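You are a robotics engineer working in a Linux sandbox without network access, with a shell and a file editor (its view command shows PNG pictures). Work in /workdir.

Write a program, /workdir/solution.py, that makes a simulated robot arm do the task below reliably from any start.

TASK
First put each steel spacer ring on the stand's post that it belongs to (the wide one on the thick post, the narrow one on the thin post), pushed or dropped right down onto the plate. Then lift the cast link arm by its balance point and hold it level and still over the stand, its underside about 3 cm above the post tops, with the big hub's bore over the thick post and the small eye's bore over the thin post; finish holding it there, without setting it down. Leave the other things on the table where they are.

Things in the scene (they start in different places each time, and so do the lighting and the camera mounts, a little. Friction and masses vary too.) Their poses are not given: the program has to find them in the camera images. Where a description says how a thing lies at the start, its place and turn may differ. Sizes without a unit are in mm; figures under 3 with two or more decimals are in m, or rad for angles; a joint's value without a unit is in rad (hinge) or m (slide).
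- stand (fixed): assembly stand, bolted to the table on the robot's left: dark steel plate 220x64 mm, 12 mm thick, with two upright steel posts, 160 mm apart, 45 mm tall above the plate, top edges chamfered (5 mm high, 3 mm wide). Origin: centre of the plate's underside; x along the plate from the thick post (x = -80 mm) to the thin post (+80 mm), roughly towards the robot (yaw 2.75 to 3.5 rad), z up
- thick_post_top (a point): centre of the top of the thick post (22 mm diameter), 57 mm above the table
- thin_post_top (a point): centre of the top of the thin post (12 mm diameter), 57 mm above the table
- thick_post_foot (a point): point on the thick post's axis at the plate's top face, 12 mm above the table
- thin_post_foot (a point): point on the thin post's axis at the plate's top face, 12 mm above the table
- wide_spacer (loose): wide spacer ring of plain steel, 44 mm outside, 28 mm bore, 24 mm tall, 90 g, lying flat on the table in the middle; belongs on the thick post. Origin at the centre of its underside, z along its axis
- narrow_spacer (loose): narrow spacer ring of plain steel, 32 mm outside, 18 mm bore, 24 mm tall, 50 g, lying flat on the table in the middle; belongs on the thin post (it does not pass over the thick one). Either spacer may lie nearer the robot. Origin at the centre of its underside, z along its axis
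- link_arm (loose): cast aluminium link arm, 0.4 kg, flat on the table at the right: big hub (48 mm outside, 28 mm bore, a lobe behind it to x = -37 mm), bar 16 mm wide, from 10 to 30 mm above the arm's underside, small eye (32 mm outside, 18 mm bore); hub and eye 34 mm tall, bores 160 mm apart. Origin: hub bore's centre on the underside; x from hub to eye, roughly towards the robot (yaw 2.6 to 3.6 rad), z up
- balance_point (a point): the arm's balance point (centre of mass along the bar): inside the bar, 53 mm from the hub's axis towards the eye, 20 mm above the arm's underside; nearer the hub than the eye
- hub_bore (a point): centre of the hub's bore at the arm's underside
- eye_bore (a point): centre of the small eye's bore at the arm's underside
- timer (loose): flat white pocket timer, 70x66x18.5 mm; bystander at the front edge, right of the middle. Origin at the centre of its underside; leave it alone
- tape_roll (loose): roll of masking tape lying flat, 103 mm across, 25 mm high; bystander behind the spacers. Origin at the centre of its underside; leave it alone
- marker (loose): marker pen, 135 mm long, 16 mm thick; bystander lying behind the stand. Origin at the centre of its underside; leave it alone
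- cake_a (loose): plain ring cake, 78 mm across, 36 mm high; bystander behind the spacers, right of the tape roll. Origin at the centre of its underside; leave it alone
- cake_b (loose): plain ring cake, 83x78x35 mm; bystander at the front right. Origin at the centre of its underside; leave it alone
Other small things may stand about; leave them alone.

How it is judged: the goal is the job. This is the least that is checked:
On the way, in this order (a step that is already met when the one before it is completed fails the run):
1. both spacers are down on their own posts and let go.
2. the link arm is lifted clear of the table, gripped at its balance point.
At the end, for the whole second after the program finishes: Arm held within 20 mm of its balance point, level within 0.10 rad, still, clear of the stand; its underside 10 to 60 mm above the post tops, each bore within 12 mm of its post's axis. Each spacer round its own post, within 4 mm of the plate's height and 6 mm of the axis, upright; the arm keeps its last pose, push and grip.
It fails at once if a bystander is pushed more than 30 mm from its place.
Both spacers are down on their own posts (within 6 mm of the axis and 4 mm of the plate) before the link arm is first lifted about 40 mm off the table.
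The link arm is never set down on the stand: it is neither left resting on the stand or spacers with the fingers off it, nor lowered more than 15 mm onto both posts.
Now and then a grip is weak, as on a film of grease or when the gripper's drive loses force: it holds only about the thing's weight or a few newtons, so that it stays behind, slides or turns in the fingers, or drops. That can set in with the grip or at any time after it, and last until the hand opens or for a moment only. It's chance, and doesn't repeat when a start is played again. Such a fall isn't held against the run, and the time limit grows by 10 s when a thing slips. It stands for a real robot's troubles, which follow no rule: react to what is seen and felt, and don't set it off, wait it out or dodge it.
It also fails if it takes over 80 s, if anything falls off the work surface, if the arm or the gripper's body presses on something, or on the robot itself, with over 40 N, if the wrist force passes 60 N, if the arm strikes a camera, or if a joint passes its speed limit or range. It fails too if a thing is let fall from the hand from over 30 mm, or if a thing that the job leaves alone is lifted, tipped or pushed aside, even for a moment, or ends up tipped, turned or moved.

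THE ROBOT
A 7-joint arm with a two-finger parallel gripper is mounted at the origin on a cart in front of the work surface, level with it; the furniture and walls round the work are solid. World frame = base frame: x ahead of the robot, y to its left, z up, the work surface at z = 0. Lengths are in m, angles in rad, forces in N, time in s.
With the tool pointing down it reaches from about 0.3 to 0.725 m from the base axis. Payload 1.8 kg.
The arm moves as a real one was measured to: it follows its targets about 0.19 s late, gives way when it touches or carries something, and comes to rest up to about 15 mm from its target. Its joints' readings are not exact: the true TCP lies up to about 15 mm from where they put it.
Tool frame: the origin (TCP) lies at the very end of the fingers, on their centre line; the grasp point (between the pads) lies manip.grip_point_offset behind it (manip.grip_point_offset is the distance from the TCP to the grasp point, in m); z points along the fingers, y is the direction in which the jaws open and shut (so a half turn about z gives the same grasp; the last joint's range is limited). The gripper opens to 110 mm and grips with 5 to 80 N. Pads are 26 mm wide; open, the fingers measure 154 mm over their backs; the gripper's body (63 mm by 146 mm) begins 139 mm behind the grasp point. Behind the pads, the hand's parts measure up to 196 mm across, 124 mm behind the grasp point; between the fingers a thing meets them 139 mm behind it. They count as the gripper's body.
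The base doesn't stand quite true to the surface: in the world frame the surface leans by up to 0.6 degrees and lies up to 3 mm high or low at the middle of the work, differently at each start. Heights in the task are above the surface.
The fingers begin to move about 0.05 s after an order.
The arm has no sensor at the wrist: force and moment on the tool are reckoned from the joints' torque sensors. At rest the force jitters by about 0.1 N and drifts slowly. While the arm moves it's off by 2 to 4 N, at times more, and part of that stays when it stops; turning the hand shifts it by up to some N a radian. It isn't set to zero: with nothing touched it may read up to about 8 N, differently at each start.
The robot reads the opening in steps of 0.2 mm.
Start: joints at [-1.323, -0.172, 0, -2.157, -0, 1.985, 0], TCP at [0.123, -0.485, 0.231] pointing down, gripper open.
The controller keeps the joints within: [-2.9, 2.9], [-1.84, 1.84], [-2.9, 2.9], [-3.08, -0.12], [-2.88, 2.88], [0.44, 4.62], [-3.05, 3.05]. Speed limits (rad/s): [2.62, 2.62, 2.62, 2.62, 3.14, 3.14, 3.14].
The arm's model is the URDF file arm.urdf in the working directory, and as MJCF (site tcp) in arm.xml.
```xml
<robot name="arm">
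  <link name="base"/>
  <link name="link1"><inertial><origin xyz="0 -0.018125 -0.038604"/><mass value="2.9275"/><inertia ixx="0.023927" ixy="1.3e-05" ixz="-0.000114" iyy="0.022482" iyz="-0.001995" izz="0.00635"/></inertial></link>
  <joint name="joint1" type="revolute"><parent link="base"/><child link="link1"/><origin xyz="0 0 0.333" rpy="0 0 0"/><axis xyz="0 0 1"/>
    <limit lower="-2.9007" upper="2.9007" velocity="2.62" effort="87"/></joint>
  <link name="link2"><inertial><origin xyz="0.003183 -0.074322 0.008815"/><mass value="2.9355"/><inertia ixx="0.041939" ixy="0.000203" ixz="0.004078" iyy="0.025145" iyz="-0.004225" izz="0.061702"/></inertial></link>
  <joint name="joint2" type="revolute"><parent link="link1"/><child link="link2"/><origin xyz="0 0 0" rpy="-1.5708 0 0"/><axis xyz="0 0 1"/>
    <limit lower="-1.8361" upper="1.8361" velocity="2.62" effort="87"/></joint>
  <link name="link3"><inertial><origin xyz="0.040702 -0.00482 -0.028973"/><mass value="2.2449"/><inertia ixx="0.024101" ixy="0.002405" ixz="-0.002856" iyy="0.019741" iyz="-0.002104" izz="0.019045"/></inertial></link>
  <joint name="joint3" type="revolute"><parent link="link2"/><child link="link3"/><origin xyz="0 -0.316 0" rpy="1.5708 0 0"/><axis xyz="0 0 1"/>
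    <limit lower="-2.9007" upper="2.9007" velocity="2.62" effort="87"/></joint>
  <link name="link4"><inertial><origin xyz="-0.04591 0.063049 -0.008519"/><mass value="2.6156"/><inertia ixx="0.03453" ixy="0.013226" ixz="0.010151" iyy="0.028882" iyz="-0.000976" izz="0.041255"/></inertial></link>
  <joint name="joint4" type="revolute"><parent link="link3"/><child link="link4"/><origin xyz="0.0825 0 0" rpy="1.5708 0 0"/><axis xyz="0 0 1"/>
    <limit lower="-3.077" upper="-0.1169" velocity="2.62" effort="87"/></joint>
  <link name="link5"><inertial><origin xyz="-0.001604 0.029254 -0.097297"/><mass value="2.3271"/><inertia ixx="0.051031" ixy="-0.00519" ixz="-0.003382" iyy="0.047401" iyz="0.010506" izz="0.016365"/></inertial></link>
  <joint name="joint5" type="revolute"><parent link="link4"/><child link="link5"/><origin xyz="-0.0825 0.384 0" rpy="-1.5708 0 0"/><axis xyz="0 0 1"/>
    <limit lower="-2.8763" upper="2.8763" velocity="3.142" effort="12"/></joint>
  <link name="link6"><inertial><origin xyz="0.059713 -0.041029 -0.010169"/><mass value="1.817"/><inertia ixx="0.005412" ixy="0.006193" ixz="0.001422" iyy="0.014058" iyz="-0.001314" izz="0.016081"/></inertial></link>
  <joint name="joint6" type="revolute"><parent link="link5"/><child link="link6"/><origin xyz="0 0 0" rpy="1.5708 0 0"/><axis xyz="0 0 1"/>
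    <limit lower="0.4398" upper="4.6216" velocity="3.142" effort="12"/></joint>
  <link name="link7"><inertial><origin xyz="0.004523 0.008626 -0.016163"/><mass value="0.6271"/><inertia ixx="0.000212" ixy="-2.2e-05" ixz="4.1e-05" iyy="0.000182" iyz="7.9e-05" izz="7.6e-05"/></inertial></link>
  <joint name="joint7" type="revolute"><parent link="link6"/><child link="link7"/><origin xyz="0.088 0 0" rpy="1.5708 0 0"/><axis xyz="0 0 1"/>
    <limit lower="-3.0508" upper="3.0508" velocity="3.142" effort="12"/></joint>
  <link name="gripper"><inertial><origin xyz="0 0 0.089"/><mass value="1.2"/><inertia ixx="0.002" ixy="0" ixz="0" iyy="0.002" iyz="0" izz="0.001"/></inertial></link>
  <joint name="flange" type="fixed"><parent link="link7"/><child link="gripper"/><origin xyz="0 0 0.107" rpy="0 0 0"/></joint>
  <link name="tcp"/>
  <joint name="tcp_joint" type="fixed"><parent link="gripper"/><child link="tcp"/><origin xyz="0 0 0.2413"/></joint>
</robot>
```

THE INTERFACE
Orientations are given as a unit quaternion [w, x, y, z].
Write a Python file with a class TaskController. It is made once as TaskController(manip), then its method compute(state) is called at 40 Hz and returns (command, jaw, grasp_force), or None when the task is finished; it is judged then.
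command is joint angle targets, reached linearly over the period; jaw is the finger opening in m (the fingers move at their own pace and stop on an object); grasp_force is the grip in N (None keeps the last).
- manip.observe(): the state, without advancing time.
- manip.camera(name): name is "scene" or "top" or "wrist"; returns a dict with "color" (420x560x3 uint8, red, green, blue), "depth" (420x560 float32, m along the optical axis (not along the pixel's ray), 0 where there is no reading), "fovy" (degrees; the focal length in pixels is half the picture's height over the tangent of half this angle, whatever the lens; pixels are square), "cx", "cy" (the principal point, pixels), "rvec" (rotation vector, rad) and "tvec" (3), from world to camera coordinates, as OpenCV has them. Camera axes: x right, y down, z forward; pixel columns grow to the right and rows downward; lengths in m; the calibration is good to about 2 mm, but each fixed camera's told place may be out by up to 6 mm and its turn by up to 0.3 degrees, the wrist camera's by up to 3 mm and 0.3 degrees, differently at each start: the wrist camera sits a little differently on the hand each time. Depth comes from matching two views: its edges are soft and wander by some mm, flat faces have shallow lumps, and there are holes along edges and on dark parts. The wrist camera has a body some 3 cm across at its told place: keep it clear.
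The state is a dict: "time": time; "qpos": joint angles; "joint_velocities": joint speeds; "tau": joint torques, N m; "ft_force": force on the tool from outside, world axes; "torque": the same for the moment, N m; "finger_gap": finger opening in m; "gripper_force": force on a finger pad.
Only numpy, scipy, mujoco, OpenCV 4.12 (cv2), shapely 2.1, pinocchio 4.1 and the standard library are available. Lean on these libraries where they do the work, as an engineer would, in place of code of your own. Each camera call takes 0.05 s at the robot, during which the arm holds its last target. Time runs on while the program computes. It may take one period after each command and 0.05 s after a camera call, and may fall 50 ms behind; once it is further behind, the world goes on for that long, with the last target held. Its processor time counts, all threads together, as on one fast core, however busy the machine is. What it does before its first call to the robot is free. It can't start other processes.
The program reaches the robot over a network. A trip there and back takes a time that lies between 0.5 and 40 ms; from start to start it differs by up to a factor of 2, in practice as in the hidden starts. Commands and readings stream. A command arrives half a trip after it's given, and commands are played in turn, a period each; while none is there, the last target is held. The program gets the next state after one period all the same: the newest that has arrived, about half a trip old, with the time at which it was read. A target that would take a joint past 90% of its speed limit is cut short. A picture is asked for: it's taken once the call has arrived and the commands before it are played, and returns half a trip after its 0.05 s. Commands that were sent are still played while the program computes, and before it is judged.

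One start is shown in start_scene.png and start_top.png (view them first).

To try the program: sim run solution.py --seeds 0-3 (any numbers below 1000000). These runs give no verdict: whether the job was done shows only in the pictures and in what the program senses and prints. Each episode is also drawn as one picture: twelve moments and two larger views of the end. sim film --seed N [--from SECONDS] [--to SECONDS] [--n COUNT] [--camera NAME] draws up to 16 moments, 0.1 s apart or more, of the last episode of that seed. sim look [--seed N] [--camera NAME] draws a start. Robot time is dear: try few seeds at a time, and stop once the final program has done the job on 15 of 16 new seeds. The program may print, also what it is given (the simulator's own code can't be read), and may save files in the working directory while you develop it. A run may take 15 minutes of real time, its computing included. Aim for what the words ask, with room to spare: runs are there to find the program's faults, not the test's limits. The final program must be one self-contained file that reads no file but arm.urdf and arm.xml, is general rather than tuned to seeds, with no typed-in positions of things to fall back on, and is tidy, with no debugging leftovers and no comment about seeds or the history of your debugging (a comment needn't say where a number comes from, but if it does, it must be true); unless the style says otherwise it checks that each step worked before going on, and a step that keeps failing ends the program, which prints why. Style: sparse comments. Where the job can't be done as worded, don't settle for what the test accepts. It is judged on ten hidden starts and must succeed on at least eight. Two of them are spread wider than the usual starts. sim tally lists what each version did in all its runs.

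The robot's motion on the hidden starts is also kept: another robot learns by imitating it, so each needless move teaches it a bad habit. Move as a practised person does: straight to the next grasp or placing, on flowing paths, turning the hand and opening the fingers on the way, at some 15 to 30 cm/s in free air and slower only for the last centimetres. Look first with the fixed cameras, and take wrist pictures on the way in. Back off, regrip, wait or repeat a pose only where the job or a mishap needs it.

View /workdir/start_scene.png

View /workdir/start_top.png

```bash
cd /workdir; ls -la; cat arm.xml; sim --help; nproc; python -V
```

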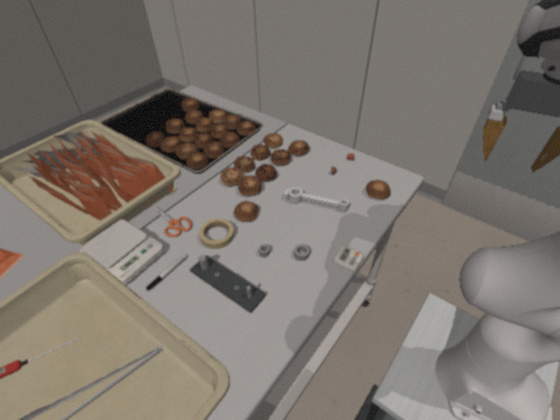

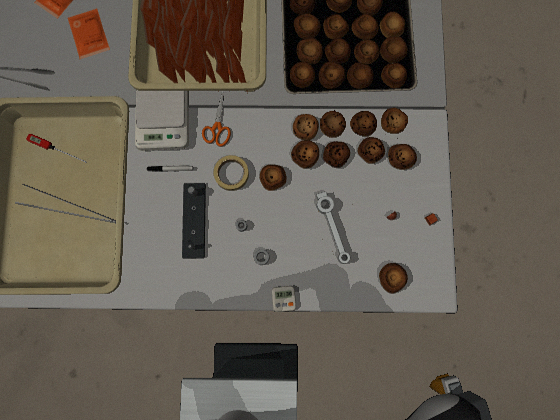

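```text
total 752
drwxr-xr-x  3 agent agent   4096 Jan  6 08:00 .
drwxr-xr-x 23 root  root    4096 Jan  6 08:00 ..
-rw-r--r--  1 agent agent   3548 Jan  1  1970 arm.urdf
-rw-r--r--  1 agent agent   2518 Jan  1  1970 arm.xml
drwxr-xr-x  2 agent agent   4096 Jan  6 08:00 pics
-rw-r--r--  1 agent agent 360104 Jan  1  1970 start_scene.png
-rw-r--r--  1 agent agent 387880 Jan  1  1970 start_top.png
<mujoco model="arm">
  <compiler angle="radian" eulerseq="XYZ"/>
  <worldbody>
    <body name="link1" pos="0 0 0.333" euler="0 0 0">
      <joint name="joint1" axis="0 0 1" range="-2.9007 2.9007" armature="0.175"/>
      <inertial pos="0 -0.018125 -0.038604" mass="2.9275" fullinertia="0.023927 0.022482 0.00635 1.3e-05 -0.000114 -0.001995"/>
      <body name="link2" pos="0 0 0" euler="-1.5708 0 0">
        <joint name="joint2" axis="0 0 1" range="-1.8361 1.8361" armature="0.14"/>
        <inertial pos="0.003183 -0.074322 0.008815" mass="2.9355" fullinertia="0.041939 0.025145 0.061702 0.000203 0.004078 -0.004225"/>
        <body name="link3" pos="0 -0.316 0" euler="1.5708 0 0">
          <joint name="joint3" axis="0 0 1" range="-2.9007 2.9007" armature="0.111"/>
          <inertial pos="0.040702 -0.00482 -0.028973" mass="2.2449" fullinertia="0.024101 0.019741 0.019045 0.002405 -0.002856 -0.002104"/>
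          <body name="link4" pos="0.0825 0 0" euler="1.5708 0 0">
            <joint name="joint4" axis="0 0 1" range="-3.077 -0.1169" armature="0.136"/>
            <inertial pos="-0.04591 0.063049 -0.008519" mass="2.6156" fullinertia="0.03453 0.028882 0.041255 0.013226 0.010151 -0.000976"/>
            <body name="link5" pos="-0.0825 0.384 0" euler="-1.5708 0 0">
              <joint name="joint5" axis="0 0 1" range="-2.8763 2.8763" armature="0.0451"/>
              <inertial pos="-0.001604 0.029254 -0.097297" mass="2.3271" fullinertia="0.051031 0.047401 0.016365 -0.00519 -0.003382 0.010506"/>
              <body name="link6" pos="0 0 0" euler="1.5708 0 0">
                <joint name="joint6" axis="0 0 1" range="0.4398 4.6216" armature="0.0313"/>
                <inertial pos="0.059713 -0.041029 -0.010169" mass="1.817" fullinertia="0.005412 0.014058 0.016081 0.006193 0.001422 -0.001314"/>
                <body name="link7" pos="0.088 0 0" euler="1.5708 0 0">
                  <joint name="joint7" axis="0 0 1" range="-3.0508 3.0508" armature="0.0281"/>
                  <inertial pos="0.004523 0.008626 -0.016163" mass="0.6271" fullinertia="0.000212 0.000182 7.6e-05 -2.2e-05 4.1e-05 7.9e-05"/>
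                  <body name="gripper" pos="0 0 0.107" euler="0 0 0">
                    <inertial pos="0 0 0.089" mass="1.2" diaginertia="0.002 0.002 0.001"/>
                    <site name="tcp" pos="0 0 0.2413"/>
                  </body>
                </body>
              </body>
            </body>
          </body>
        </body>
      </body>
    </body>
  </worldbody>
</mujoco>usage: sim [-h] {run,look,film,tally} ...

positional arguments:
  {run,look,film,tally}

options:
  -h, --help            show this help message and exit
4
Python 3.13.15
```

```bash
cd /workdir; for c in run look film tally; do sim $c --help; done; ls pics; python -c "import matplotlib; print('mpl')"; python -c "import PIL; print('pil')"
```

```text
usage: sim run [-h] [--seeds SEEDS] [--film] program

positional arguments:
  program

options:
  -h, --help     show this help message and exit
  --seeds SEEDS
  --film
usage: sim look [-h] [--seed SEED] [--camera CAMERA]

options:
  -h, --help       show this help message and exit
  --seed SEED
  --camera CAMERA
usage: sim film [-h] [--seed SEED] [--from START] [--to STOP] [--n N]
                [--camera CAMERA]

options:
  -h, --help       show this help message and exit
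  --seed SEED
  --from START
  --to STOP
  --n N
  --camera CAMERA
usage: sim tally [-h] [program]

positional arguments:
  program

options:
  -h, --help  show this help message and exit
pil
Traceback (most recent call last):
  File "<string>", line 1, in <module>
    import matplotlib; print('mpl')
    ^^^^^^^^^^^^^^^^^
ModuleNotFoundError: No module named 'matplotlib'
```

```bash
cd /workdir; mkdir -p dev; cat > dev/dump.py <<'E'
import numpy as np, pickle, time, os
class TaskController:
    def __init__(s, manip):
        s.m=manip
        print([a for a in dir(manip) if not a.startswith('_')], manip.grip_point_offset)
        st=manip.observe(); print(st)
        d={n:manip.camera(n) for n in ('top','scene','wrist')}
        d['top2']=manip.camera('top'); d['scene2']=manip.camera('scene')
        d['st']=manip.observe()
        for n in ('top','scene','wrist'): print(n,{k:v for k,v in d[n].items() if k not in('color','depth')})
        pickle.dump(d,open('/workdir/dev/d_%d.pkl'%(time.time()*1000),'wb'))
    def compute(s,state): return None
E
sim run dev/dump.py --seeds 0-3; ls dev pics
```

```text
seed 0: ran (1.62 s)
  peaks (forces smoothed over 0.04 s; joint_speed as a share of its limit): {'wrist_N': 0.09, 'joint_speed': 0.0}
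  printed:
    ['MotionError', 'camera', 'grip_point_offset', 'observe'] 0.0189
    {'time': 0.0, 'qpos': array([-1.32301113e+00, -1.72822821e-01,  8.08394340e-05, -2.15576714e+00,
           -7.82590869e-08,  1.98525672e+00,  2.06581754e-05]), 'joint_velocities': array([-0.0031157 , -0.00163909, -0.00215343, -0.00124301,  0.00121936,
            0.00436487,  0.0007632 ]), 'tau': array([ -1.93456004, -29.30322437,  -2.0560065 ,  28.25964739,
             0.30762554,   3.77199875,   0.15385895]), 'ft_force': array([ 2.68699208,  3.1681243 , -5.17926413]), 'torque': array([ 0.52965159, -0.19593105,  0.15358359]), 'gripper_force': 0.0, 'finger_gap': 0.11052000000000001}
    top {'fovy': 47.48519611748065, 'cx': 279.52926023518916, 'cy': 209.30985640640654, 'rvec': array([ 2.13225708, -2.12731992,  0.180208  ]), 'tvec': array([-0.10685658,  0.62411072,  1.27512147])}
    scene {'fovy': 61.93726216610817, 'cx': 278.45311225258314, 'cy': 210.63889012012748, 'rvec': array([ 0.82508158, -2.55578197,  1.04863631]), 'tvec': array([0.39526763, 0.36296163, 0.74317861])}
    wrist {'fovy': 64.1426070971991, 'cx': 278.26592471377506, 'cy': 210.17225200571832, 'rvec': array([-0.381961  ,  3.06603536,  0.37111874]), 'tvec': array([-0.00088162,  0.45442187,  0.57952121])}
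seed 1: ran (1.65 s)
  peaks (forces smoothed over 0.04 s; joint_speed as a share of its limit): {'wrist_N': 0.08, 'joint_speed': 0.0}
  printed:
    ['MotionError', 'camera', 'grip_point_offset', 'observe'] 0.0189
    {'time': 0.0, 'qpos': array([-1.32299770e+00, -1.72815681e-01,  4.20929402e-05, -2.15578238e+00,
            3.65942185e-06,  1.98529084e+00, -5.67549862e-06]), 'joint_velocities': array([-0.0027786 ,  0.0003192 ,  0.00366083,  0.00288148,  0.00194761,
            0.00213207,  0.00089918]), 'tau': array([ 7.63121021e-01, -2.79348572e+01,  7.22129196e-01,  2.47821446e+01,
            8.81302217e-01,  2.25597126e+00, -3.94756733e-03]), 'ft_force': array([-0.07973452, -4.44358175, -1.3739458 ]), 'torque': array([-2.73441590e-05, -7.59307901e-03,  1.93206291e-03]), 'gripper_force': 0.0, 'finger_gap': 0.11052000000000001}
    top {'fovy': 47.48519611748065, 'cx': 279.52926023518916, 'cy': 209.30985640640654, 'rvec': array([ 2.13145145, -2.17181212,  0.15690253]), 'tvec': array([-0.11108911,  0.59435895,  1.28647502])}
    scene {'fovy': 61.93726216610817, 'cx': 278.45311225258314, 'cy': 210.63889012012748, 'rvec': array([ 0.90826219, -2.52863878,  1.0493254 ]), 'tvec': array([0.42261288, 0.38212406, 0.73740824])}
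    wrist {'fovy': 64.1426070971991, 'cx': 278.26592471377506, 'cy': 210.17225200571832, 'rvec': array([-0.38193203,  3.06604546,  0.37111726]), 'tvec': array([-0.00088262,  0.45442096,  0.57952344])}
seed 2: ran (1.67 s)
  peaks (forces smoothed over 0.04 s; joint_speed as a share of its limit): {'wrist_N': 0.11, 'joint_speed': 0.0}
  printed:
    ['MotionError', 'camera', 'grip_point_offset', 'observe'] 0.0189
    {'time': 0.0, 'qpos': array([-1.32297976e+00, -1.72808999e-01,  8.13163565e-05, -2.15576788e+00,
           -1.08273122e-05,  1.98530306e+00,  3.17135088e-06]), 'joint_velocities': array([ 0.00190579,  0.00136157,  0.00152152, -0.00188837,  0.00144173,
            0.0008924 ,  0.00050943]), 'tau': array([-1.54971361e-02, -2.90206237e+01, -1.26016117e-01,  2.70881313e+01,
            4.42151581e-01,  2.96301114e+00, -2.05622300e-02]), 'ft_force': array([-0.21874686, -0.5230621 , -4.82348716]), 'torque': array([ 0.0858328 , -0.37094324,  0.0344258 ]), 'gripper_force': 0.0, 'finger_gap': 0.11052000000000001}
    top {'fovy': 47.48519611748065, 'cx': 279.52926023518916, 'cy': 209.30985640640654, 'rvec': array([ 2.09481701, -2.1592822 ,  0.16784161]), 'tvec': array([-0.09911412,  0.61156611,  1.30055987])}
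    scene {'fovy': 61.93726216610817, 'cx': 278.45311225258314, 'cy': 210.63889012012748, 'rvec': array([ 0.88777115, -2.53720721,  1.04437231]), 'tvec': array([0.38721879, 0.37823781, 0.74329468])}
    wrist {'fovy': 64.1426070971991, 'cx': 278.26592471377506, 'cy': 210.17225200571832, 'rvec': array([-0.38197636,  3.06603049,  0.3711183 ]), 'tvec': array([-0.00089085,  0.45441885,  0.57952631])}
seed 3: ran (1.66 s)
  peaks (forces smoothed over 0.04 s; joint_speed as a share of its limit): {'wrist_N': 0.12, 'joint_speed': 0.0}
  printed:
    ['MotionError', 'camera', 'grip_point_offset', 'observe'] 0.0189
    {'time': 0.0, 'qpos': array([-1.32299279e+00, -1.72817069e-01,  1.15186547e-04, -2.15576994e+00,
            2.16564179e-05,  1.98528527e+00,  7.41634639e-06]), 'joint_velocities': array([ 0.00034873,  0.00184132, -0.00078713, -0.00176307, -0.00021391,
           -0.00219826, -0.00016721]), 'tau': array([ -1.41671777, -25.57932017,  -1.66986555,  23.8826774 ,
             0.53388599,   2.42094433,   0.08966976]), 'ft_force': array([1.92810204, 0.93685395, 2.02508652]), 'torque': array([-0.0242182 , -0.13372534,  0.07651502]), 'gripper_force': 0.0, 'finger_gap': 0.11052000000000001}
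    top {'fovy': 47.48519611748065, 'cx': 279.52926023518916, 'cy': 209.30985640640654, 'rvec': array([ 2.11847307, -2.14606169,  0.16926802]), 'tvec': array([-0.11005815,  0.60614053,  1.29374188])}
    scene {'fovy': 61.93726216610817, 'cx': 278.45311225258314, 'cy': 210.63889012012748, 'rvec': array([ 0.91962822, -2.52057691,  1.05728878]), 'tvec': array([0.39481485, 0.38496647, 0.74160165])}
    wrist {'fovy': 64.1426070971991, 'cx': 278.26592471377506, 'cy': 210.17225200571832, 'rvec': array([-0.38204475,  3.06601019,  0.37110613]), 'tvec': array([-0.00088774,  0.45442213,  0.57952209])}
4 run
dev:
d_1799222472541.pkl
d_1799222472590.pkl
d_1799222472705.pkl
dump.py

pics:
```

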